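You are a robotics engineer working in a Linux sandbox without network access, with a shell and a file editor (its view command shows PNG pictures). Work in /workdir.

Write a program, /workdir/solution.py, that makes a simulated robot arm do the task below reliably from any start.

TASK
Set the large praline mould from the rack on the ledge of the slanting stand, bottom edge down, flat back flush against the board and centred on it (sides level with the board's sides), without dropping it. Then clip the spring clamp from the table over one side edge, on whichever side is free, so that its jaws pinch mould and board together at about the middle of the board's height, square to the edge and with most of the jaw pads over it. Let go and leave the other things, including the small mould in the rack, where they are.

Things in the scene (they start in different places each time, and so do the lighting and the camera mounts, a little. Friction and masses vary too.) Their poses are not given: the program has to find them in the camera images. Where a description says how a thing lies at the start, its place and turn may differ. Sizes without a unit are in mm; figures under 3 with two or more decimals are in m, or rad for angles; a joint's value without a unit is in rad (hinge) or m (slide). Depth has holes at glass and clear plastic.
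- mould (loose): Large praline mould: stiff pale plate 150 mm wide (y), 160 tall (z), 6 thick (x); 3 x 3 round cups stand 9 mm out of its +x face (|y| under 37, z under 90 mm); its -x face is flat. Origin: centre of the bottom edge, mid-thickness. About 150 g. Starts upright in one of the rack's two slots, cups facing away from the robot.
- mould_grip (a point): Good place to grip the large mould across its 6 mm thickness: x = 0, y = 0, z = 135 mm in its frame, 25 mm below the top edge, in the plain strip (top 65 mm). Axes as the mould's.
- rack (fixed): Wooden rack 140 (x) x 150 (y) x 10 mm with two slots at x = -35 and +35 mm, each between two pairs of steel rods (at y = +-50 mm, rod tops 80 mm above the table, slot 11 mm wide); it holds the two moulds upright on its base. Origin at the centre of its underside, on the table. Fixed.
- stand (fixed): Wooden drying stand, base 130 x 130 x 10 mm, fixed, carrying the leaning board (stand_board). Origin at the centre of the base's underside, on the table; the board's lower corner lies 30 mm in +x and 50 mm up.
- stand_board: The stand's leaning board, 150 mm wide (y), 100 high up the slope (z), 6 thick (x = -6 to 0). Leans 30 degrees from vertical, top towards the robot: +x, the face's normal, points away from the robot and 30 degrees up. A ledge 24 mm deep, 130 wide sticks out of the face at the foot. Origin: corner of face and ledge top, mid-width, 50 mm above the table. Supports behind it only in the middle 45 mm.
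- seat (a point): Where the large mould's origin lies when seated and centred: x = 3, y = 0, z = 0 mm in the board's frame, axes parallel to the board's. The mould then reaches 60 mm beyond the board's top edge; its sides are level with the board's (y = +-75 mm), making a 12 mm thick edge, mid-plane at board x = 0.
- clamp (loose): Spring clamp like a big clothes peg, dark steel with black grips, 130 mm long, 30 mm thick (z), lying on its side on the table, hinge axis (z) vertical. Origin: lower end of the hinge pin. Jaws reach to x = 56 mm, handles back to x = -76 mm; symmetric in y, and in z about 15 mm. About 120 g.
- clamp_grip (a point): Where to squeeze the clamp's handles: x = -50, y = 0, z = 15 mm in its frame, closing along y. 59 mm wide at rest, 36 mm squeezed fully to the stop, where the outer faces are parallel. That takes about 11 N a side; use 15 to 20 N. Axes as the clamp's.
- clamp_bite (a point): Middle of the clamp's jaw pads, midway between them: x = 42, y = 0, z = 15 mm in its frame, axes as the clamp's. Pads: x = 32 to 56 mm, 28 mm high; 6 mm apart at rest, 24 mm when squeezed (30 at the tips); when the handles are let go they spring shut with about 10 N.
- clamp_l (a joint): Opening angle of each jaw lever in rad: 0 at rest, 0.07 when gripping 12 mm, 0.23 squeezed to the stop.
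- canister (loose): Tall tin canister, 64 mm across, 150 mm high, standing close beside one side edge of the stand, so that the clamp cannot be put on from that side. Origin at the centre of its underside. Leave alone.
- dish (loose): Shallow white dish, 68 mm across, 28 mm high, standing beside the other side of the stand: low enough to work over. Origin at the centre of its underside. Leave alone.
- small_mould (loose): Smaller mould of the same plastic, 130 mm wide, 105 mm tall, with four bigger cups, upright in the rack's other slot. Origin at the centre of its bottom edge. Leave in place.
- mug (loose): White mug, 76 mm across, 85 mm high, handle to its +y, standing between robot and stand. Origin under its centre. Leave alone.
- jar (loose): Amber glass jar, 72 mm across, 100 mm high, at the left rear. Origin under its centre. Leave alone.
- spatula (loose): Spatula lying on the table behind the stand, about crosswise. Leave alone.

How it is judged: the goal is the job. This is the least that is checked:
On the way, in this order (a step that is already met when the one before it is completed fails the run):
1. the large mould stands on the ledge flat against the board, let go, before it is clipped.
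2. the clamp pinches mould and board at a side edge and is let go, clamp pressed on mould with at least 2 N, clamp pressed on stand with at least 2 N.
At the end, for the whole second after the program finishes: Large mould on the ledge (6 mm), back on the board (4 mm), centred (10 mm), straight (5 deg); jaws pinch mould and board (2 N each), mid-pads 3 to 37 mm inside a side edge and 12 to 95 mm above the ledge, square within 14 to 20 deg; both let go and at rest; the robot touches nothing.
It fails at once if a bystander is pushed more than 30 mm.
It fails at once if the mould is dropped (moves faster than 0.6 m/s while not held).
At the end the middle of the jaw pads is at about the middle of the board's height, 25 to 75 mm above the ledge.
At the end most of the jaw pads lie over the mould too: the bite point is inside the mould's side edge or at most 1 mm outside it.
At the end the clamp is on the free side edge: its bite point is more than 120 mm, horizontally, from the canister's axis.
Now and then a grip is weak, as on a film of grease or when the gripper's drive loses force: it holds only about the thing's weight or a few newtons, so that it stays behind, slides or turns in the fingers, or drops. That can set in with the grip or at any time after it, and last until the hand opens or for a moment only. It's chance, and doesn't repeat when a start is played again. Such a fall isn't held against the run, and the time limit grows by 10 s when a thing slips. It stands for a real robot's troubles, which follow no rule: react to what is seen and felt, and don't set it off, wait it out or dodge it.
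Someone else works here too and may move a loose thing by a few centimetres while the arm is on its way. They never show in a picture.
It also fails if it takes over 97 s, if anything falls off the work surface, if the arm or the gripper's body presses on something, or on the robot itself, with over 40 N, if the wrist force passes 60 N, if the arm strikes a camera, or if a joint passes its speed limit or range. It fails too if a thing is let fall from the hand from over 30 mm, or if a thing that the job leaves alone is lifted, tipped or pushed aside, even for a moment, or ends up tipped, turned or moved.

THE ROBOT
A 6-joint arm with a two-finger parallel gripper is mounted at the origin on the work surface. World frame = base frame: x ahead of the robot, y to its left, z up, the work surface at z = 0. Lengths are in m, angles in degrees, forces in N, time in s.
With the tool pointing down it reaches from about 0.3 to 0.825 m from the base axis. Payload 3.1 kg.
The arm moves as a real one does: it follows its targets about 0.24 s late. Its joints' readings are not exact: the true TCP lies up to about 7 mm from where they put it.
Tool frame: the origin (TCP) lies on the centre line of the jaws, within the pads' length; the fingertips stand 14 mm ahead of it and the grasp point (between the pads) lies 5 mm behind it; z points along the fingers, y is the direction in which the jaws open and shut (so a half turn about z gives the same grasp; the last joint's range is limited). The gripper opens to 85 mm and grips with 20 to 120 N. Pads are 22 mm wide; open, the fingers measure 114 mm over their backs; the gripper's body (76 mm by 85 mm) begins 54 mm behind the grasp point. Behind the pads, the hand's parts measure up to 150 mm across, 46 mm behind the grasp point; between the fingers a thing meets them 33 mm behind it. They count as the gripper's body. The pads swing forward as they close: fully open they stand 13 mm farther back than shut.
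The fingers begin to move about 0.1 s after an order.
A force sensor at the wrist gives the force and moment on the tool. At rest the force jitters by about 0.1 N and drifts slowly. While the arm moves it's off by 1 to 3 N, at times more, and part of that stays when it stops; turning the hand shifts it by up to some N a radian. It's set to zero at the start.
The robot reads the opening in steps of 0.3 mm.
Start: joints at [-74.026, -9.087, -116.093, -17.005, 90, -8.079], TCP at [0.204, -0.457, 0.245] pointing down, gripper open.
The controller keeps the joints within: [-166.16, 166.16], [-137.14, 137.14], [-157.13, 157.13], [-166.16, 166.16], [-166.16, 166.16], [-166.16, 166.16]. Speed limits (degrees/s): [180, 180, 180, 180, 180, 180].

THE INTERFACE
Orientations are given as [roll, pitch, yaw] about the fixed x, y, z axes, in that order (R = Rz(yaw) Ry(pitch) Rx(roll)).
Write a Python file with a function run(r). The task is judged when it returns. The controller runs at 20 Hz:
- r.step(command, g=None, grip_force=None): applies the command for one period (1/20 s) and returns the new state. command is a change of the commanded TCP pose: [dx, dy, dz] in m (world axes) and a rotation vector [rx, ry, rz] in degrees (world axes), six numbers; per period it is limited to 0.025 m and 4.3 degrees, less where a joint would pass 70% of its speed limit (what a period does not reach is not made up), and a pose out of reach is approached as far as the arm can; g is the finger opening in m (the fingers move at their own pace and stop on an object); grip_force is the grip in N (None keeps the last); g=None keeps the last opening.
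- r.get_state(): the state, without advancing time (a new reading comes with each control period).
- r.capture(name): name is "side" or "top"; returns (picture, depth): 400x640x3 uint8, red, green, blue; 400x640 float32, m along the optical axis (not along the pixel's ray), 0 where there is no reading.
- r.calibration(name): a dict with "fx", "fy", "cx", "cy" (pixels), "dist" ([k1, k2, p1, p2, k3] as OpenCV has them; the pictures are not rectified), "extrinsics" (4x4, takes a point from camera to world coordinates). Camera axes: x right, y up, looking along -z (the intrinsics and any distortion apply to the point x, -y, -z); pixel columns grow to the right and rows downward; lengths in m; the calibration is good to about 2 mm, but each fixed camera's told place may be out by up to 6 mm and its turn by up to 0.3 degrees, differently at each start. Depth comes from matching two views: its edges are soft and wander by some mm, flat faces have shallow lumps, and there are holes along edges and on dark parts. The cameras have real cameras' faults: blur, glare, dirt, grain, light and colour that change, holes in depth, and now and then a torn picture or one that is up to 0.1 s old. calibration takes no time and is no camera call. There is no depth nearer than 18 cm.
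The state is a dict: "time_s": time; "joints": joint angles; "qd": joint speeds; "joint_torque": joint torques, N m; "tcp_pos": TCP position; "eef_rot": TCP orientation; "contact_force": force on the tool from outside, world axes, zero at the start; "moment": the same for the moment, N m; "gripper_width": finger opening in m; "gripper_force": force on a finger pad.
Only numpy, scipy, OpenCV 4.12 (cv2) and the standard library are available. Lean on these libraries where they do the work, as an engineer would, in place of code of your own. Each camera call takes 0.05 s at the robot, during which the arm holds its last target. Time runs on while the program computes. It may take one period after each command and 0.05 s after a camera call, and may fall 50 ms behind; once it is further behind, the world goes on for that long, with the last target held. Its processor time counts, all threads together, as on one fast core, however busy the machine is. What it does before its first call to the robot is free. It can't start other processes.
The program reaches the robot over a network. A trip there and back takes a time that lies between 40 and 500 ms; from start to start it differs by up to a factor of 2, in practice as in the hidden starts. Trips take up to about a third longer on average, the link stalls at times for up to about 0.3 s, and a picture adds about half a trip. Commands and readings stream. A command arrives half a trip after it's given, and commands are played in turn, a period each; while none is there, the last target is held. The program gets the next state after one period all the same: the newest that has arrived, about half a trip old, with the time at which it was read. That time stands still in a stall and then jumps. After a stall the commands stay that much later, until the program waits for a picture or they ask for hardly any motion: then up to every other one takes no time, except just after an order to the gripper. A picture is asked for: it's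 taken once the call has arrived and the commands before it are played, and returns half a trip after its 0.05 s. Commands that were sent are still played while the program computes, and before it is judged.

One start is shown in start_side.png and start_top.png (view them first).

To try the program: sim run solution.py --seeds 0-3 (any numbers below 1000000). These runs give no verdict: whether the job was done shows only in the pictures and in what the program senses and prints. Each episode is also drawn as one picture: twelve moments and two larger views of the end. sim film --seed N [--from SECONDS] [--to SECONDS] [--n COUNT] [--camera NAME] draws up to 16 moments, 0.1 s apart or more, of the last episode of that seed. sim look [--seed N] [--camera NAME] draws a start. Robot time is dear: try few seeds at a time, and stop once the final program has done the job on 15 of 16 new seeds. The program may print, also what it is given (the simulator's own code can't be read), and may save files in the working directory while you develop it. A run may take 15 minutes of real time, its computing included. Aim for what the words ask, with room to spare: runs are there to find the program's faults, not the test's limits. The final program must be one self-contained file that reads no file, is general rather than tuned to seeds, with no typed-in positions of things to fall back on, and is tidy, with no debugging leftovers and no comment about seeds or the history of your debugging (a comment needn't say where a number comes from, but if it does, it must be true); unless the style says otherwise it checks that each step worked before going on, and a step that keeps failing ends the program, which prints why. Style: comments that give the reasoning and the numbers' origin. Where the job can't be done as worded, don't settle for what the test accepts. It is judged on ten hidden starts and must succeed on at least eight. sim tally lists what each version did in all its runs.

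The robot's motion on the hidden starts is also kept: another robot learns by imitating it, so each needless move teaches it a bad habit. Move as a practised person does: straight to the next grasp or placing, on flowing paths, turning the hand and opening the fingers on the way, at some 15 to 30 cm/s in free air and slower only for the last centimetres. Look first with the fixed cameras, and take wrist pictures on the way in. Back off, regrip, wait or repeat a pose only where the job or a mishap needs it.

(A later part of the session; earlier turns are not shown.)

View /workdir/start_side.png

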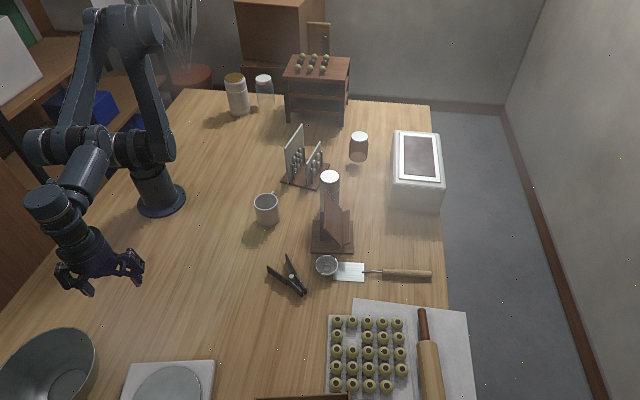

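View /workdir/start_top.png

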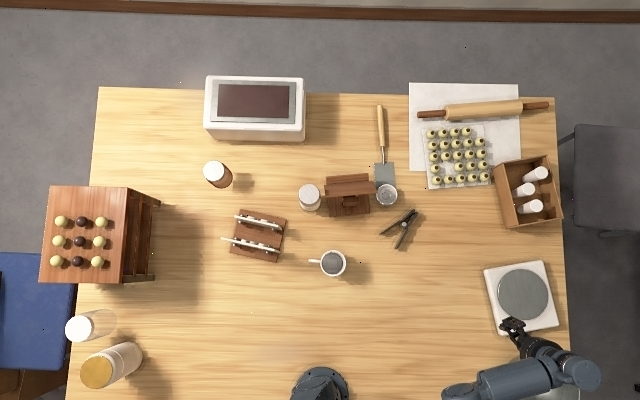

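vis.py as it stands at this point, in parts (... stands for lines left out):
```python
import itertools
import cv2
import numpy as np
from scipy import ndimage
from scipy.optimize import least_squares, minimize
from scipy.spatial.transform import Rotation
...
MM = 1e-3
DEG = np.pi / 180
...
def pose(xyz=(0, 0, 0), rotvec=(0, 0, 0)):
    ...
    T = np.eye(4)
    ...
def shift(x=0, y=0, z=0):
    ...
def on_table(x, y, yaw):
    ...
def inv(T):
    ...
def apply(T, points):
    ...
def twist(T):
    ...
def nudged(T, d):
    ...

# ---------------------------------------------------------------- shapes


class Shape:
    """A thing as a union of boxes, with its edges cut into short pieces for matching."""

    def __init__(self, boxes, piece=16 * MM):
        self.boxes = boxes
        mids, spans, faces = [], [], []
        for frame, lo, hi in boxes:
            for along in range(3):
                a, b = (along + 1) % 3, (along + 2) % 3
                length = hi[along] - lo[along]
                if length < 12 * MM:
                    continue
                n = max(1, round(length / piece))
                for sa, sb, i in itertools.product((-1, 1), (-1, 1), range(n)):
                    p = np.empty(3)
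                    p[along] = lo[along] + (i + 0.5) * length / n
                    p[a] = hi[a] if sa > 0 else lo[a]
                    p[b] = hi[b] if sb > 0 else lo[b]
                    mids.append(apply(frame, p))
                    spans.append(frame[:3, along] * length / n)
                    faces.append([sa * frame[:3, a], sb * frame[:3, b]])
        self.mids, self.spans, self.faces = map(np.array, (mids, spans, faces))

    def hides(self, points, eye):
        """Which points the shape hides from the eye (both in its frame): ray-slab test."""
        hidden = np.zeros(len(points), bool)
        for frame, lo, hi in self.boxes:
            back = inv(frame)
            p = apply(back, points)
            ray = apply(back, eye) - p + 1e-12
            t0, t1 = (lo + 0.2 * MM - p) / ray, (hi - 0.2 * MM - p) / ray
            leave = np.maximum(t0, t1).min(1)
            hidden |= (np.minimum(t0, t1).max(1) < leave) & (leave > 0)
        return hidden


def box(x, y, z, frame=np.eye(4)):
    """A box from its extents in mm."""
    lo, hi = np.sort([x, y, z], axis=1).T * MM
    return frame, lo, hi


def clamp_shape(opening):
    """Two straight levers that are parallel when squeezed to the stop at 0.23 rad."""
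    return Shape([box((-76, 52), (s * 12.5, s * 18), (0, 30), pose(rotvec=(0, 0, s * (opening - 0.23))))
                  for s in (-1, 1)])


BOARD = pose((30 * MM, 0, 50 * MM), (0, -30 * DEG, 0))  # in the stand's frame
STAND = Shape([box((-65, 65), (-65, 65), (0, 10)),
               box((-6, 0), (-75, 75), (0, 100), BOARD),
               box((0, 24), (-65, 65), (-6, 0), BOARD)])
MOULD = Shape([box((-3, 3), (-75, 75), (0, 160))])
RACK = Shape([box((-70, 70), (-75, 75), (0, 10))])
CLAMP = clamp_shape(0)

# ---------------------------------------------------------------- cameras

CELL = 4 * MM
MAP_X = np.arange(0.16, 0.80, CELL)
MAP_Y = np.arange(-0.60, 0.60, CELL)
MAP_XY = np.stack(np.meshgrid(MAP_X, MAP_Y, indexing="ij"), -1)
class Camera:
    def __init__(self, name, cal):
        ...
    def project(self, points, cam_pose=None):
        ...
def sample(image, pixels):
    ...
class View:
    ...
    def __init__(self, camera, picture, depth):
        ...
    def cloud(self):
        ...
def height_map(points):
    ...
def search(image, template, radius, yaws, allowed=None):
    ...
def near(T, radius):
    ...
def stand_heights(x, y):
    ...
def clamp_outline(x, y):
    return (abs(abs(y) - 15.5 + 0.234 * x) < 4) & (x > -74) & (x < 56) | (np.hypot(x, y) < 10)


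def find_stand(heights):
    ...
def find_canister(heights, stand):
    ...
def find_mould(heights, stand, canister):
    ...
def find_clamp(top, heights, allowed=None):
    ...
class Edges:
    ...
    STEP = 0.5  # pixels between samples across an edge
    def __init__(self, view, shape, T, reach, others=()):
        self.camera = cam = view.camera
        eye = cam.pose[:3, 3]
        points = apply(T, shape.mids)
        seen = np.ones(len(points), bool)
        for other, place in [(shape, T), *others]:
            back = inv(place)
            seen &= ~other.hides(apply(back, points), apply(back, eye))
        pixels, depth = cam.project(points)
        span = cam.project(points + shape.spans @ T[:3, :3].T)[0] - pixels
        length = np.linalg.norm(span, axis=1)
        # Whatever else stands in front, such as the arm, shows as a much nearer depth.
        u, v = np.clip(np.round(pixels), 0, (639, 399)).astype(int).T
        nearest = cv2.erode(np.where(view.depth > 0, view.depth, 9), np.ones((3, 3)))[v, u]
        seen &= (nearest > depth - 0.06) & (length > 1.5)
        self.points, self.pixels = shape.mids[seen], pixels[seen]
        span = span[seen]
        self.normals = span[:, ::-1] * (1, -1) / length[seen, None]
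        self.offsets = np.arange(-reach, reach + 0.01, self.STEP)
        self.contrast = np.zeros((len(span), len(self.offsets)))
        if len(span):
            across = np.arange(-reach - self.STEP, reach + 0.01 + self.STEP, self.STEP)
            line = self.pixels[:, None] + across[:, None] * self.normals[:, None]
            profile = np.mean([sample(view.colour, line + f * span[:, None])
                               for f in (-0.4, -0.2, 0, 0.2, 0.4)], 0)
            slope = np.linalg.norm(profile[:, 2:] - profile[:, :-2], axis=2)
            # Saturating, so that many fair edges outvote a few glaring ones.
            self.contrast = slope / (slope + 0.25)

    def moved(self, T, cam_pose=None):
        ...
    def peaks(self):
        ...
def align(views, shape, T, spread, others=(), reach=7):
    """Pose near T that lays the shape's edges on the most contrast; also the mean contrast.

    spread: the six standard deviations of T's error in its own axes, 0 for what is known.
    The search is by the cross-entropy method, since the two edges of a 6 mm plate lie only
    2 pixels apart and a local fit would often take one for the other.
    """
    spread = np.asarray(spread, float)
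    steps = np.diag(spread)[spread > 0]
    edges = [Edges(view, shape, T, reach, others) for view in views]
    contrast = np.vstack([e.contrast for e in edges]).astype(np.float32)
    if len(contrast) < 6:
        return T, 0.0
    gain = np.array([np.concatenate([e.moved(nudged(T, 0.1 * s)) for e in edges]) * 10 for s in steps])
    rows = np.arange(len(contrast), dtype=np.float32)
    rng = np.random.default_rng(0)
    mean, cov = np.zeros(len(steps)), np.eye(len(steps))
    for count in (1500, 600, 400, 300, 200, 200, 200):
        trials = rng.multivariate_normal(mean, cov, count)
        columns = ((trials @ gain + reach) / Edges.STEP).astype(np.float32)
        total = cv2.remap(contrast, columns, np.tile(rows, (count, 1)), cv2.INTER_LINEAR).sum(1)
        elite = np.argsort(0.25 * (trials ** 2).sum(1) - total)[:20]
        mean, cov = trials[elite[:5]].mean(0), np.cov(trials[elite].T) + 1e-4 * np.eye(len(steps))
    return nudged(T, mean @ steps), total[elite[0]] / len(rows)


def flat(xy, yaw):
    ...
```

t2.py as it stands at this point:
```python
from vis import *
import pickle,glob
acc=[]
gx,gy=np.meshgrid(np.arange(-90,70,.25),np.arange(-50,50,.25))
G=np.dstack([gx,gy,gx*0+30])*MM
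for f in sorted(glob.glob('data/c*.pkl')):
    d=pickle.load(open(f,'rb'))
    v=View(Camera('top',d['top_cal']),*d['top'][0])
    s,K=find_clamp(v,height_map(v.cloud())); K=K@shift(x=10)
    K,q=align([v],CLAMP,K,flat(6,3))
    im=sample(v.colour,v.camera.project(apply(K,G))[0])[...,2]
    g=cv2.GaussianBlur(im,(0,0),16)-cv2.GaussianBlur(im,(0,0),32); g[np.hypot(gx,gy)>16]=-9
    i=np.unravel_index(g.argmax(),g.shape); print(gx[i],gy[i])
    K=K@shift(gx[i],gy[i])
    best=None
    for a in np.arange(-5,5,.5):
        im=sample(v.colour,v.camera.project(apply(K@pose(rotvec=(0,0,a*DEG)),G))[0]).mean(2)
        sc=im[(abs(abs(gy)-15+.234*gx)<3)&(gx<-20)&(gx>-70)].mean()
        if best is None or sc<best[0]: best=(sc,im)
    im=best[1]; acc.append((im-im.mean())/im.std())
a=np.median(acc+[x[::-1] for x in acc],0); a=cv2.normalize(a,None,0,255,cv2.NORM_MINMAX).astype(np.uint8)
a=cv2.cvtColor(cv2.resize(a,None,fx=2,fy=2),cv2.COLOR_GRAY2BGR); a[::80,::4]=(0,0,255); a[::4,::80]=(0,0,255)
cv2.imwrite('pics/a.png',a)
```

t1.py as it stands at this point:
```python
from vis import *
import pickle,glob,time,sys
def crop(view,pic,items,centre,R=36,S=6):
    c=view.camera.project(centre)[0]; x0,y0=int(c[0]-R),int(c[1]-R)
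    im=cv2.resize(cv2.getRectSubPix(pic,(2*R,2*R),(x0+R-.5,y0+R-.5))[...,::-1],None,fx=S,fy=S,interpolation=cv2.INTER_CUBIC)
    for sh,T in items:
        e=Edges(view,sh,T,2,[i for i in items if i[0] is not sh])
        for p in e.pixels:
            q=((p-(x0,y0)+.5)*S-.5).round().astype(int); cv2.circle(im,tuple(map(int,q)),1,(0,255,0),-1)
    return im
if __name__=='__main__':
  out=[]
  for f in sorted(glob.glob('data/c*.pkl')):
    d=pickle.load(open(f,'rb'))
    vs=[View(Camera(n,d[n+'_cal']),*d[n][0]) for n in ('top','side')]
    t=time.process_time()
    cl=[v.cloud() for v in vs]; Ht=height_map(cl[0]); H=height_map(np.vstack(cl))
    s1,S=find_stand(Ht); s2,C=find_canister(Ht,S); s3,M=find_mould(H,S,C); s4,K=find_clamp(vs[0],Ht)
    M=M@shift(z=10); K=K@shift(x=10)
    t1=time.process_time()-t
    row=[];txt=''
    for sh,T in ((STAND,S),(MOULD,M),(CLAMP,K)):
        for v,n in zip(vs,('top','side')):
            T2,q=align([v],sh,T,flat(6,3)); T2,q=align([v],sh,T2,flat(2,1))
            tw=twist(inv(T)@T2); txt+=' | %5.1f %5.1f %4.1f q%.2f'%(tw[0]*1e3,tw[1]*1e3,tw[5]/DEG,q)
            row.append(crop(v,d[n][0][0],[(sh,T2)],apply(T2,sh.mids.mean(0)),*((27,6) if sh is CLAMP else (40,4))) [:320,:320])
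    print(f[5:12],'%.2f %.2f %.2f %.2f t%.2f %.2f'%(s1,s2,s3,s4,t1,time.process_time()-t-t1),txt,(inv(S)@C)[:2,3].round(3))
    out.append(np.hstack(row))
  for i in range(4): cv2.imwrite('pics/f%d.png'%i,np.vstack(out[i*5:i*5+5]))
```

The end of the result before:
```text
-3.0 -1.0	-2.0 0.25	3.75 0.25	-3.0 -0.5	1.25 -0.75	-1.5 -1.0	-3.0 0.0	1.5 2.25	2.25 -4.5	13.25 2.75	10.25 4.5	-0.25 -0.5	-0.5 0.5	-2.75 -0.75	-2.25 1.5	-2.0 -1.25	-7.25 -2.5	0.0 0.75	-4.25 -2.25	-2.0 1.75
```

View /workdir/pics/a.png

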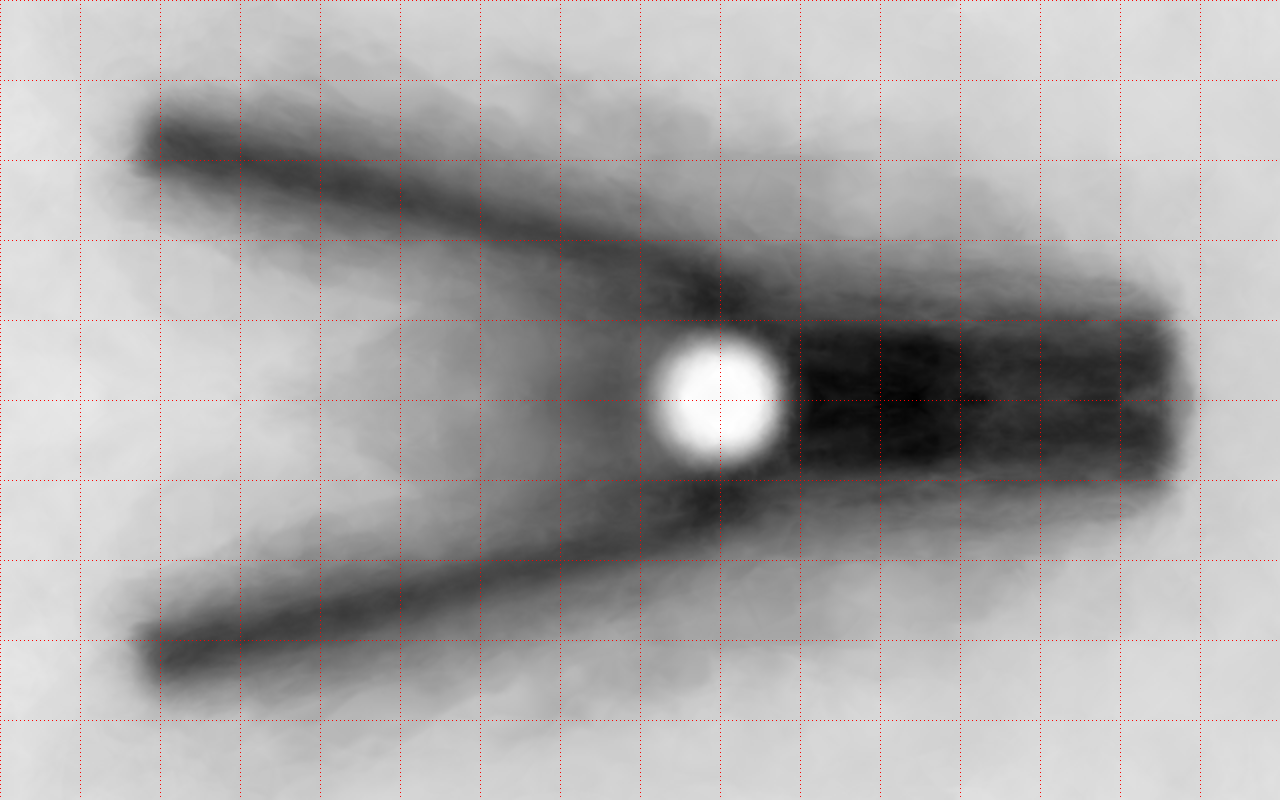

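```bash
cd /workdir; python3 - <<'E'
s=open('vis.py').read()
s=s.replace('''    def __init__(self, boxes, piece=16 * MM):
        self.boxes = boxes
''','''    def __init__(self, boxes, piece=16 * MM):
        self.boxes = boxes
''')
s=s.replace('''    def hides(self''','''    def contrast(self, slope, pieces, normals, view, T):
        """Edge strength from the colour slope across the pieces: any change of colour counts."""
        return np.linalg.norm(slope, axis=2)

    def hides(self''')
a=s.index('def clamp_shape'); b=s.index('BOARD =')
s=s[:a]+'''class ClampShape(Shape):
    """The clamp at a lever angle. Bar thicknesses and the pin's size were read off pictures.

    Shadows mimic its thin dark bars, so only edges of the right sense count: dark inside
    the bars' outline, bright inside the hinge pin's top.
    """

    def __init__(self, angle):
        boxes = []
        for s in (-1, 1):  # handles are parallel at 0.23 rad, jaws at 0.07
            boxes.append(box((-76, -2), (s * 12.5, s * 18), (0, 30), pose(rotvec=(0, 0, s * (angle - 0.23)))))
            boxes.append(box((2, 56), (s * 8, s * 14), (0, 30), pose(rotvec=(0, 0, s * (angle - 0.07)))))
        super().__init__(boxes, 14 * MM)
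        turn = np.arange(12) * np.pi / 6
        radial = np.c_[np.cos(turn), np.sin(turn), np.zeros(12)]
        self.on_pin = np.arange(len(self.mids) + 12) >= len(self.mids)
        self.mids = np.r_[self.mids, 8 * MM * radial + (0, 0, 31 * MM)]
        self.spans = np.r_[self.spans, 7 * MM * np.cross((0, 0, 1), radial)]
        self.faces = np.r_[self.faces, np.stack([-radial, -radial], 1)]

    def contrast(self, slope, pieces, normals, view, T):
        cam, points, faces = view.camera, apply(T, self.mids[pieces]), self.faces[pieces] @ T[:3, :3].T
        facing = np.einsum("nfk,nk->nf", faces, cam.pose[:3, 3] - points) > 0
        outline = (facing[:, 0] != facing[:, 1]) | self.on_pin[pieces]
        outward = cam.project(points + MM * faces.sum(1))[0] - cam.project(points)[0]
        sense = np.sign((outward * normals).sum(1)) * outline
        return np.maximum(slope.mean(2) * sense[:, None], 0)


'''+s[b:]
s=s.replace("CLAMP = clamp_shape(0)","CLAMP, CLAMP_SQUEEZED, CLAMP_BITING = ClampShape(0), ClampShape(0.23), ClampShape(0.07)")
s=s.replace("slope = np.linalg.norm(profile[:, 2:] - profile[:, :-2], axis=2)","slope = shape.contrast(profile[:, 2:] - profile[:, :-2], seen, self.normals, view, T)")
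s=s.replace("    return (abs(abs(y) - 15.5 + 0.234 * x) < 4) & (x > -74) & (x < 56) | (np.hypot(x, y) < 10)","    return (abs(abs(y) - 15.5 + 0.234 * x) < 4) & (x > -72) & (x < 0) | (abs(x - 25) < 31) & (abs(y) < 12)")
s+='''

def register(views, things):
    """Correct both cameras' poses, and the things' with them, so that the two pictures agree.

    things: (shape, pose, spread). Each is first matched in each picture alone, since the told
    camera poses can disagree by 15 mm; then one least-squares fit explains all matches, with
    the told poses as priors. Returns the things' poses.
    """
    camera_spread = np.r_[[3 * MM] * 3, [0.15 * DEG] * 3]
    told = [view.camera.pose for view in views]
    spreads = np.array([camera_spread] * len(views) + [spread for *_, spread in things])
    free = spreads > 0

    def poses(x):
        d = np.zeros(spreads.shape)
        d[free] = x * spreads[free]
        return [nudged(T, di) for T, di in zip(told + [T for _, T, _ in things], d)]

    def residuals(x):
        T = poses(x)
        miss = np.concatenate([(e.moved(T[k], T[i]) - offset) * weight for i, k, e, offset, weight in matches])
        # A Cauchy loss with a scale of 0.3 pixels, on the matches only.
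        return np.r_[np.sign(miss) * np.sqrt(np.log1p((miss / 0.3) ** 2)), x]

    x = np.zeros(free.sum())
    for first in (True, False):
        matches = []
        for (i, view), (k, (shape, _, spread)) in itertools.product(enumerate(views), enumerate(things, len(views))):
            T = poses(x)[k]
            if first:
                T = locate([view], shape, T, spread)[0]
            edges = Edges(view, shape, T, 2)
            matches.append((i, k, edges, *edges.peaks()))
        x = least_squares(residuals, x, max_nfev=8, method="trf").x
        for view, T in zip(views, poses(x)):
            view.camera.pose = T
    return poses(x)[len(views):]


def locate(views, shape, T, spread, others=()):
    """align() twice: the second pass samples the picture along the better pose's edges."""
    T, _ = align(views, shape, T, spread, others, reach=9)
    return align(views, shape, T, np.asarray(spread) / 3, others, reach=4)


def find_rack(views, heights, mould):
    """The rack, from the large mould in one slot and the small one 70 mm before or behind it."""
    def height_at(x):
        return np.percentile(heights[near(mould @ shift(x), 0.025)], 90)
    guess = mould @ shift(35 if height_at(70) > height_at(-70) else -35)
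    guess[2, 3] = 0
    return guess
'''
open('vis.py','w').write(s)
E
cat > t3.py <<'E'
from t1 import *
out=[]
for f in sorted(glob.glob('data/c*.pkl')):
    d=pickle.load(open(f,'rb'))
    vs=[View(Camera(n,d[n+'_cal']),*d[n][0]) for n in ('top','side')]
    t=time.process_time()
    cl=[v.cloud() for v in vs]; Ht=height_map(cl[0]); H=height_map(np.vstack(cl))
    s1,S=find_stand(Ht); s2,C=find_canister(Ht,S); s3,M=find_mould(H,S,C); s4,K=find_clamp(vs[0],Ht)
    M=M@shift(z=10); K=K@shift(x=10); Rk=find_rack(vs,H,M)
    told=[v.camera.pose for v in vs]
    th=[(STAND,S,flat(7,3)),(MOULD,M,flat(7,3)+[0,0,0,0,1*DEG,0]),(RACK,Rk,flat(7,3)),(CLAMP,K,flat(7,4))]
    P=register(vs,th); t=time.process_time()-t
    row=[];txt=''
    for (sh,_,_),T in zip(th,P):
        for v,n in zip(vs,('top','side')):
            T2,q=align([v],sh,T,flat(3,1.5))
            tw=twist(inv(T)@T2); txt+='|%4.1f %4.1f %4.1f q%.2f'%(tw[0]*1e3,tw[1]*1e3,tw[5]/DEG,q)
            if sh is not RACK: row.append(crop(v,d[n][0][0],[(sh,T)],apply(T,sh.mids.mean(0)),*((27,6) if sh is CLAMP else (40,4))) [:320,:320])
    print(f[5:12],'%.2f t%.2f'%(s4,t),txt,(twist(inv(P[2])@P[1])*[1e3,1e3,1e3,57,57,57]).round(1)[[0,1,4,5]])
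    out.append(np.hstack(row))
for i in range(4): cv2.imwrite('pics/f%d.png'%i,np.vstack(out[i*5:i*5+5]))
E
OMP_NUM_THREADS=1 python3 t3.py
```

View /workdir/pics/f3.png

```text
c0_868. 0.84 t0.30 | 0.0  0.0  0.0 q0.52|-0.0  0.0  0.0 q0.60|-0.0  0.0  0.0 q0.56|-0.0 -0.0  0.0 q0.65|-1.0 -0.0  0.0 q0.49| 0.0 -0.0  0.0 q0.52|-0.0 -0.0  0.0 q0.32| 0.2 -0.3  1.2 q0.36 [37.7 -3.2  0.1 -0.5]
c1_869. 0.77 t0.30 | 0.0 -0.0 -0.0 q0.53|-0.0 -0.0  0.0 q0.54|-0.0  0.0  0.0 q0.62|-0.0 -0.0  0.0 q0.63|-0.0 -0.0 -0.0 q0.53|-0.0  0.0  0.0 q0.65| 0.3  0.6  0.5 q0.30|-2.0 -2.5 -1.1 q0.35 [35.7 -0.  -0.1  0.3]
c2_865. 0.74 t0.29 |-0.3 -0.9 -1.2 q0.48|-0.0 -0.0  0.0 q0.60| 0.0  0.0  0.0 q0.63| 0.0 -0.0 -0.0 q0.59|-0.6  3.2 -0.6 q0.40| 0.0 -0.0  0.0 q0.68| 0.9  1.3  0.2 q0.27|-0.1 -0.0 -0.0 q0.33 [-34.4  -2.4  -0.1   0. ]
c3_866. 0.74 t0.30 |-0.8 -0.5 -0.7 q0.51| 0.0  0.1 -0.0 q0.63|-0.0  0.0 -0.0 q0.66| 0.0  0.0  0.0 q0.59|-0.0  0.0 -0.0 q0.43| 0.0  0.0  0.0 q0.67|-0.5 -0.8 -0.8 q0.14| 0.1  2.2  0.3 q0.33 [-34.2   1.2  -0.    0.3]
c_34661 0.82 t0.29 |-0.0 -0.0 -0.0 q0.49|-0.0  0.0  0.0 q0.57| 0.0  0.4 -0.0 q0.61| 0.0 -0.0  0.0 q0.66| 0.5 -0.5 -0.9 q0.44| 0.0 -0.0  0.0 q0.60|-0.0  0.0 -0.0 q0.31| 0.1 -5.1 -2.6 q0.24 [-33.8  -1.3  -0.1  -0.2]
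c_35087 0.83 t0.29 |-1.4 -0.3 -0.2 q0.47|-0.0 -0.0  0.0 q0.53| 0.0  0.0  0.0 q0.62|-0.0  0.0  0.0 q0.66|-1.3  1.8 -0.2 q0.41|-1.5 -0.1  0.1 q0.60|-0.0 -0.0 -0.0 q0.31|-0.3 -3.3 -2.6 q0.22 [-35.5   4.1  -0.    1.1]
c_35677 0.81 t0.29 | 0.0  0.0  0.0 q0.40|-0.0 -0.0  0.0 q0.57| 0.6  0.3  0.6 q0.39|-2.7  2.8 -0.1 q0.63| 0.0 -1.6 -0.0 q0.35| 0.0 -0.0 -0.0 q0.57| 0.0 -0.0 -0.0 q0.26|-0.0  0.0  0.0 q0.34 [-35.6  -1.1  -0.2  -0.6]
c_35723 0.80 t0.29 |-0.6 -0.7  0.9 q0.45|-0.1  0.0 -0.2 q0.43| 0.0 -0.0 -0.0 q0.64|-0.0  0.0  0.0 q0.58|-1.4 -0.1 -0.2 q0.42| 2.1 -2.7  0.0 q0.36| 0.0  0.0  0.0 q0.40|-0.0 -0.0  0.0 q0.38 [-33.3   1.5   0.3   0.4]
c_35976 0.73 t0.29 | 0.0 -0.0 -0.0 q0.53|-0.0  0.0  0.0 q0.52| 0.0  2.8  0.0 q0.58|-0.0 -0.0  0.0 q0.55|-0.6  0.4  0.5 q0.49| 1.0  0.0 -0.9 q0.60|-0.2  0.9  0.7 q0.28| 0.8  0.5 -1.7 q0.35 [36.1 -3.6  0.  -0.4]
c_36018 0.77 t0.29 | 0.0 -0.0  0.0 q0.43| 0.0  0.0 -0.0 q0.47|-0.0  0.0 -0.0 q0.51|-0.0  0.0 -0.0 q0.57|-0.0 -1.5  0.0 q0.40| 0.0  0.0 -0.0 q0.54| 0.0 -0.5 -1.2 q0.28|-0.0  0.0  0.0 q0.36 [-34.9  -3.9   0.5  -0.1]
c_36072 0.73 t0.30 |-0.0 -0.0  0.0 q0.40| 0.0  0.0  0.0 q0.54|-0.0  0.1  0.0 q0.62|-0.0  0.0 -0.0 q0.45| 1.5 -0.0 -0.0 q0.35|-0.0 -0.0 -0.0 q0.46| 0.9  1.2  1.1 q0.31|-0.0 -0.0 -0.0 q0.38 [-35.    5.5  -0.2  -0.2]
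c_36940 0.81 t0.30 |-0.2 -0.0  0.0 q0.48| 0.0  0.0  0.0 q0.56| 0.0  0.0 -0.0 q0.62|-0.0  0.0  0.0 q0.63| 0.0  0.0 -0.0 q0.44| 0.0  0.0  0.0 q0.57| 0.1 -0.0 -0.0 q0.36|-0.0  0.0  0.0 q0.35 [-34.5  -1.5   0.1   0.2]
c_37046 0.79 t0.29 | 0.0 -1.5 -0.0 q0.46| 0.0  0.0  0.0 q0.40|-1.3 -0.2  0.0 q0.35|-0.0  0.0  0.0 q0.60| 1.2 -0.2  0.2 q0.37| 0.0 -0.0  0.0 q0.59| 0.0  0.0  0.0 q0.32| 0.0 -0.0  0.1 q0.30 [-37.8  10.3  -0.5  -0.6]
c_38096 0.78 t0.30 |-0.1  0.0 -0.0 q0.45|-1.6 -0.9  0.0 q0.47| 0.0  0.0 -0.0 q0.49| 0.0 -0.0 -0.0 q0.58| 0.0 -1.8  0.0 q0.43| 0.0  0.0 -0.0 q0.60|-0.0  0.0  0.0 q0.30| 0.6 -0.4 -0.1 q0.34 [35.5 -2.7 -0.1 -0.6]
c_38176 0.78 t0.30 | 0.0 -0.0  0.0 q0.50|-0.0 -0.0  0.0 q0.50| 0.0 -0.0  0.0 q0.70| 0.4  1.2 -0.8 q0.52|-0.8 -0.8  0.7 q0.42| 0.1  0.0  0.0 q0.57| 0.0  0.0  0.0 q0.37|-0.0 -0.0  0.0 q0.35 [-34.2   4.    0.2  -1. ]
c_38338 0.81 t0.30 | 0.3 -0.0  0.0 q0.46|-0.0 -0.0 -0.0 q0.59|-0.0 -0.0  0.0 q0.63| 0.0 -0.0  0.0 q0.72|-0.0 -0.0  0.0 q0.48| 0.0  0.0  0.0 q0.56|-0.0  0.0  0.0 q0.34|-0.0 -0.0  0.0 q0.39 [36.   2.8 -0.1 -0.1]
c_38410 0.71 t0.30 | 0.0 -0.0  0.0 q0.43| 0.0  0.0 -0.0 q0.49| 0.5  1.2  0.6 q0.57|-0.0 -0.0  0.0 q0.57|-0.6  0.6 -0.7 q0.35| 1.3 -0.0  0.0 q0.44| 0.0 -0.0  1.2 q0.24|-0.0  0.0  0.0 q0.34 [32.7 -0.3 -0.1 -0. ]
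c_38662 0.77 t0.29 | 1.4 -0.1 -0.1 q0.45| 0.0  0.0 -0.0 q0.35|-0.2 -1.2  0.7 q0.69|-0.0 -0.0  0.0 q0.54|-0.5  0.9  1.1 q0.44| 0.1  0.4  0.2 q0.29| 0.0  0.0  0.0 q0.36| 0.1 -0.6 -0.6 q0.25 [38.6  1.9  0.1  1.3]
c_38693 0.82 t0.29 |-0.2  0.2 -0.4 q0.48| 0.7 -1.3  0.8 q0.56|-0.0  0.2 -0.0 q0.51| 0.0  0.0 -0.0 q0.60|-1.5 -0.7 -1.3 q0.41| 1.5  0.0 -0.0 q0.65| 0.1  0.2  0.1 q0.29| 0.7  2.2  0.9 q0.29 [-34.7   2.8  -0.2   0.5]
c_38782 0.81 t0.30 |-0.0 -0.0  0.0 q0.46|-0.0  0.0  0.0 q0.51| 0.1 -1.0  0.2 q0.60| 0.0  0.0 -0.0 q0.62|-0.0  0.0  0.0 q0.48|-0.0 -0.1 -0.0 q0.60| 0.0  0.0  0.0 q0.27|-0.0 -0.0  0.0 q0.34 [37.  -5.7 -0.1 -0.4]
```

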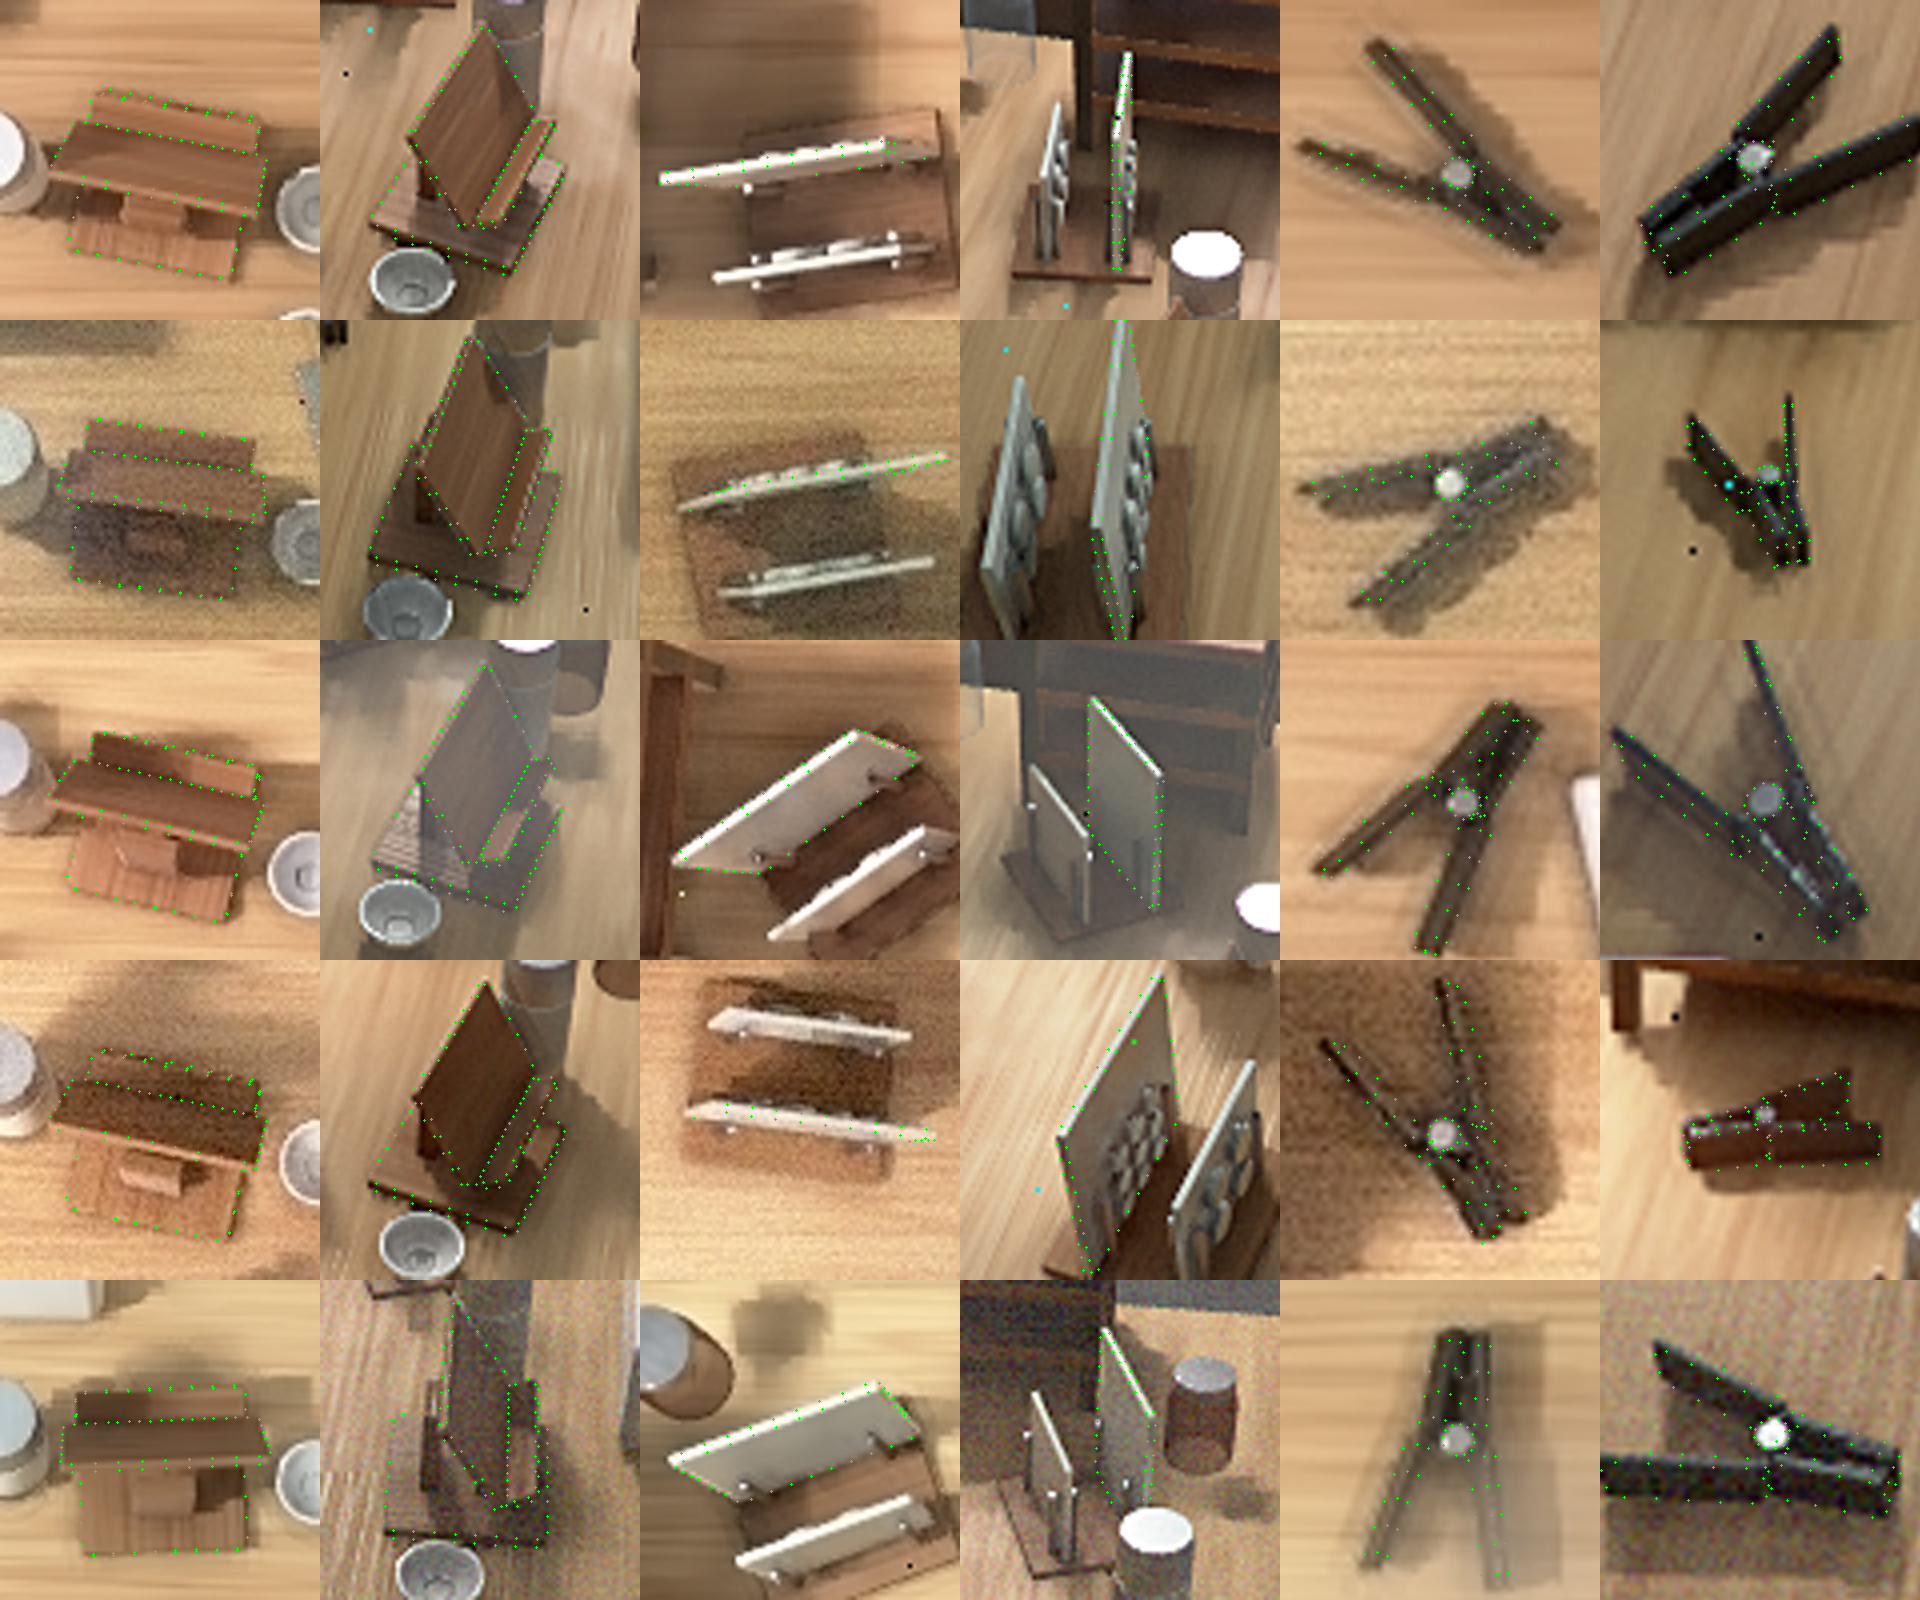

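```bash
cd /workdir; sed -i 's/np.tile(rows, (count, 1)), cv2.INTER_LINEAR/np.tile(rows, (count, 1)), cv2.INTER_CUBIC/' vis.py
cat > devtail.py <<'E'

import pickle as _p, traceback as _tb
_run = run
class _Proxy:
    def __init__(s, r): s.r=r; s.log=[]; s.pics=[]; s.notes=[]
    def step(s,c,g=None,grip_force=None):
        st=s.r.step(c,g,grip_force); s.log.append((np.array(c),g,st)); return st
    def get_state(s): return s.r.get_state()
    def calibration(s,n): return s.r.calibration(n)
    def capture(s,n):
        x=s.r.capture(n); s.pics.append((n,len(s.log),x,s.r.get_state())); return x
_P=[None]
def note(tag,*a,**k):
    p=_P[0]; p.notes.append((tag,len(p.log),len(p.pics),k))
    print('%5.1f'%p.get_state()['time_s'],tag,*a)
def fmt(T): return (twist(T)*[1e3,1e3,1e3,57.3,57.3,57.3]).round(1)
def run(r):
    np.set_printoptions(suppress=True,precision=3,linewidth=150)
    p=_P[0]=_Proxy(r); s0=r.get_state()
    k='%05d'%(r.calibration('top')['extrinsics'][0,3]*1e5); print('id',k)
    try: _run(p)
    except Exception: _tb.print_exc(); print(_tb.format_exc())
    _p.dump(dict(log=p.log,pics=p.pics,notes=p.notes,s0=s0,cal={n:r.calibration(n) for n in('top','side')}),open('runs/%s.pkl'%k,'wb'))
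E
mkdir -p runs
cat > proto.py <<'E'

DT=0.05
def ease(u):
    u=np.clip(u,0,1); return u**3*(10-15*u+6*u*u)
class Arm:
    def __init__(s,r):
        s.r=r; s.state=r.get_state(); s.cmd=s.tcp; s.base=s.cmd.copy(); s.goal=s.cmd.copy(); s.moves=[]; s.g=None; s.f=20
    @property
    def tcp(s): return pose(s.state['tcp_pos'],Rotation.from_euler('xyz',s.state['eef_rot'],degrees=True).as_rotvec())
    @property
    def force(s): return np.array(s.state['contact_force'])
    def aim(s,T,speed=0.22,least=0.4):
        dp=T[:3,3]-s.goal[:3,3]; w=Rotation.from_matrix(T[:3,:3]@s.goal[:3,:3].T).as_rotvec()
        n=int(np.ceil(max(least,np.linalg.norm(dp)/speed,np.linalg.norm(w)/(40*DEG))/DT))
        s.moves.append([dp,w,0,n]); s.goal=T.copy(); return n
    def tick(s):
        T=s.base.copy()
        for m in s.moves:
            m[2]+=1; e=ease(m[2]/m[3]); T[:3,3]+=e*m[0]; T[:3,:3]=cv2.Rodrigues(e*m[1])[0]@T[:3,:3]
        if all(m[2]>=m[3] for m in s.moves): s.moves=[]; s.base=T.copy()
        s.send(T)
    def send(s,T):
        d=np.r_[T[:3,3]-s.cmd[:3,3],Rotation.from_matrix(T[:3,:3]@s.cmd[:3,:3].T).as_rotvec(degrees=True)]
        s.state=s.r.step(d,s.g,s.f); s.cmd=T
    def move(s,T,speed=0.22,until=1,least=.4):
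        n=s.aim(T,speed,least)
        for _ in range(round(n*until)): s.tick()
    def wait(s,t):
        for _ in range(round(t/DT)): s.tick()
    def touch(s,d,dist,v=0.012,lim=4):
        f0=s.force
        for i in range(int(dist/v/DT)):
            T=s.cmd.copy(); T[:3,3]+=d*v*DT; s.send(T)
            if -(s.force-f0)@d>lim: break
        s.base=s.cmd.copy(); s.goal=s.cmd.copy(); note('touch',i*v*DT,s.force-f0)
def down(flip): return pose(rotvec=(np.pi,0,0))@pose(rotvec=(0,0,flip*DEG))
def run(r):
    cams=[Camera(n,r.calibration(n)) for n in('top','side')]
    look=lambda:[View(c,*r.capture(c.name)) for c in cams]
    vs=look(); arm=Arm(r)
    cl=[v.cloud() for v in vs]; Ht=height_map(cl[0]); H=height_map(np.vstack(cl))
    s1,S=find_stand(Ht); s2,C=find_canister(Ht,S); s3,M=find_mould(H,S,C); s4,K=find_clamp(vs[0],Ht)
    M=M@shift(z=10); K=K@shift(x=10); Rk=find_rack(vs,H,M)
    S,M,Rk,K=register(vs,[(STAND,S,flat(7,3)),(MOULD,M,flat(7,3)+[0,0,0,0,1*DEG,0]),(RACK,Rk,flat(7,3)),(CLAMP,K,flat(7,4))])
    note('scene',fmt(S),fmt(M),fmt(K),S=S,M=M,K=K,C=C,Rk=Rk,cams=[c.pose for c in cams])
    B=S@BOARD; free=-np.sign((inv(S)@C)[1,3])
    G=shift(z=130)@down(90)
    arm.g=0.045
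    arm.move(M@shift(z=75)@G,until=.75); arm.move(M@shift(z=50)@G); vs=look()
    M2,q=locate(vs,MOULD,M,flat(4,1)); note('mould',fmt(inv(M)@M2),q,T=M2,shape='MOULD')
    arm.move(M@G,.1); arm.wait(.2); arm.g=0; arm.f=30; arm.wait(1); note('grip',arm.state['gripper_width'],arm.force,fmt(inv(arm.cmd)@arm.tcp))
    seat=B@shift(3)
    arm.move(M@shift(z=180)@G,until=.65); arm.move(seat@shift(15,12*free,135)@G,until=.7); arm.move(seat@shift(12,12*free,40)@G); arm.wait(.3)
    vs=look(); arm.wait(.05); E=arm.tcp@inv(G)
    M2,q=locate(vs,MOULD,E,np.r_[np.array([4,5,4])*MM,np.array([1,1,.7])*DEG],[(STAND,S)]); note('held',fmt(inv(E)@M2),q,fmt(inv(arm.cmd)@arm.tcp),T=M2,shape='MOULD')
    G2=inv(M2)@arm.cmd
    arm.move(seat@shift(4,0,6)@G2,.08); arm.wait(.3); note('pre')
    arm.touch(-B[:3,0],.01); arm.wait(.5); note('board',fmt(inv(seat)@arm.cmd@inv(G2)),arm.force)
    arm.move(pose(B[:3,0]*.003)@arm.cmd);
    arm.touch(-B[:3,2],.014); arm.wait(.5); note('ledge',fmt(inv(seat)@arm.cmd@inv(G2)),arm.force)
    arm.g=.04; arm.wait(.6); arm.move(arm.cmd@shift(z=-70),until=.7)
    want=B@shift(0,58*free,50)@pose(rotvec=(0,0,-free*90*DEG))@shift(-42,0,-15)
    Gk=min([shift(-50,0,22)@down(f) for f in(0,180)],key=lambda g:-(K@g)[0,0])
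    arm.g=.085
    A=K@shift(z=60)@Gk; A2=A.copy(); A2[2,3]=.25
    arm.move(A2,until=.6); arm.move(A); vs=look()
    M2,q=locate(vs,MOULD,seat,np.r_[np.array([2,4,2])*MM,np.array([1,1,.5])*DEG],[(STAND,S)]); note('seated',fmt(inv(seat)@M2),q,T=M2,shape='MOULD')
    K2,q=locate(vs,CLAMP,K,flat(4,2)); note('clamp',fmt(inv(K)@K2),q,T=K2,shape='CLAMP')
    arm.move(K@Gk,.08); arm.wait(.2); arm.g=0; arm.f=20; arm.wait(1.2); note('grip',arm.state['gripper_width'],arm.force)
    pre=want@shift(-50)
    arm.move(K@shift(z=200)@Gk,until=.6); U=pre@shift(z=150)@Gk; arm.move(U,until=.7); arm.move(pre@Gk); arm.wait(.3)
    vs=look(); arm.wait(.05); E=arm.tcp@inv(Gk)
    K2,q=locate(vs,CLAMP_SQUEEZED,E,np.r_[np.array([4,4,4])*MM,np.array([1,2,1])*DEG],[(STAND,S),(MOULD,seat)]); note('heldclamp',fmt(inv(E)@K2),q,T=K2,shape='CLAMP_SQUEEZED')
    G3=inv(K2)@arm.cmd
    arm.move(pre@shift(10)@G3); arm.touch(want[:3,0],.04,.025); arm.wait(.4)
    for w in np.linspace(.036,.075,16): arm.g=w; arm.tick()
    arm.wait(.5); note('open',arm.force); arm.move(arm.cmd@shift(z=-120)); arm.wait(.3); vs=look()
    K2,q=locate(vs,CLAMP_BITING,want,np.r_[np.array([4,4,4])*MM,np.array([1,4,1])*DEG],[(STAND,S),(MOULD,seat)]); note('end',fmt(inv(want)@K2),q,T=K2,shape='CLAMP_BITING')
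E
cat vis.py proto.py devtail.py > dev.py; sim run dev.py --seeds 0-1
```

```text
seed 0: ran (26.47 s, 0.41 s of it while the program computed)
  peaks (forces smoothed over 0.04 s; joint_speed as a share of its limit): {'wrist_N': 16.68, 'joint_speed': 0.59}
  printed:
    id 36732
      0.8 scene [616.3 -84.3   0.    0.    0.  -12.3] [ 394.3 -192.9   10.    -0.    -0.1   -6.7] [525.5 296.7   0.    0.    0.    5.5]
      2.7 mould [-0.   0.   0.   0.   0.   0.2] 0.5707061
      4.5 grip 0.005733 [-3.896  2.504  6.502] [ 2.8  0.4 -4.7 -0.3  1.1 -0.2]
      6.9 held [ 5.3  5.5 -7.   1.1 -0.5  0.4] 0.5678151 [ 1.3 -1.9 -3.9 -0.2  0.7 -0. ]
      7.7 pre
      8.5 touch 0.009 [ 1.143 -0.43   0.813]
      9.0 board [-5.6  0.   6.  -0.  -0.  -0. ] [13.502 -3.901  0.53 ]
      9.8 touch 0.004200000000000001 [-5.764  1.43   3.051]
     10.3 ledge [-2.6  0.   1.2 -0.  -0.  -0. ] [ 6.536 -1.672  6.589]
     14.1 seated [ 0.5 -3.2  0.6 -0.2 -0.1  0.3] 0.58671904
     14.1 clamp [0.6 1.1 0.  0.  0.  0.4] 0.25538683
     16.2 grip 0.034671 [-5.56   2.752 14.526]
     20.2 heldclamp [ -7.1   6.9 -12.    0.    1.1   0.5] 0.32352185
     22.1 touch 0.037500000000000006 [-0.729 -0.058 -1.117]
     23.8 open [ 1.988 -1.039  1.039]
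     25.1 end [-10.6   3.4  -6.2  -1.1   8.8   2.4] 0.2829279
seed 1: ran (25.77 s, 0.52 s of it while the program computed)
  peaks (forces smoothed over 0.04 s; joint_speed as a share of its limit): {'wrist_N': 21.05, 'joint_speed': 0.51}
  printed:
    id 34981
      0.8 scene [620.  -24.8   0.    0.    0.   11.3] [ 563.6 -265.6   10.     0.     0.1   -9.5] [ 515.5  222.6    0.    -0.    -0.  -157. ]
      2.9 mould [-0.   0.1  0.  -0.   0.   0.1] 0.6117218
      4.6 grip 0.0054600000000000004 [-1.125 -1.127  4.159] [ 2.5 -0.4 -5.1 -0.1  0.8  0.1]
      7.0 held [ 2.1  3.5 -0.9  0.9 -1.  -0.2] 0.601202 [ 2.  -1.4 -4.3 -0.3  0.8 -0. ]
      7.9 pre
      8.7 touch 0.009 [ 7.755 -0.133  0.071]
      9.1 board [-5.6 -0.   6.   0.   0.  -0. ] [18.351 -0.808 -1.352]
      9.9 touch 0.0036000000000000008 [-11.361   1.585   5.506]
     10.4 ledge [-2.6 -0.   1.8  0.   0.  -0. ] [3.108 1.554 8.307]
     14.0 seated [ 3.7  2.1  0.8  0.3 -1.6 -0.1] 0.6024002
     14.0 clamp [0.2 0.2 0.  0.  0.  0.7] 0.3467647
     16.2 grip 0.034671 [ 0.788  4.381 14.156]
     19.5 heldclamp [ 4.7 -0.9 -6.1 -1.  -0.6 -1.8] 0.34811234
     21.5 touch 0.037500000000000006 [-0.36  -0.025 -0.698]
     23.2 open [-3.452  4.316 -0.432]
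     24.4 end [-9.9  4.4 -4.9 -1.   5.9  2.8] 0.28296605
seed 0 drawn, picture: /workdir/pics/film_22_0.png
seed 1 drawn, picture: /workdir/pics/film_22_1.png
2 run
```

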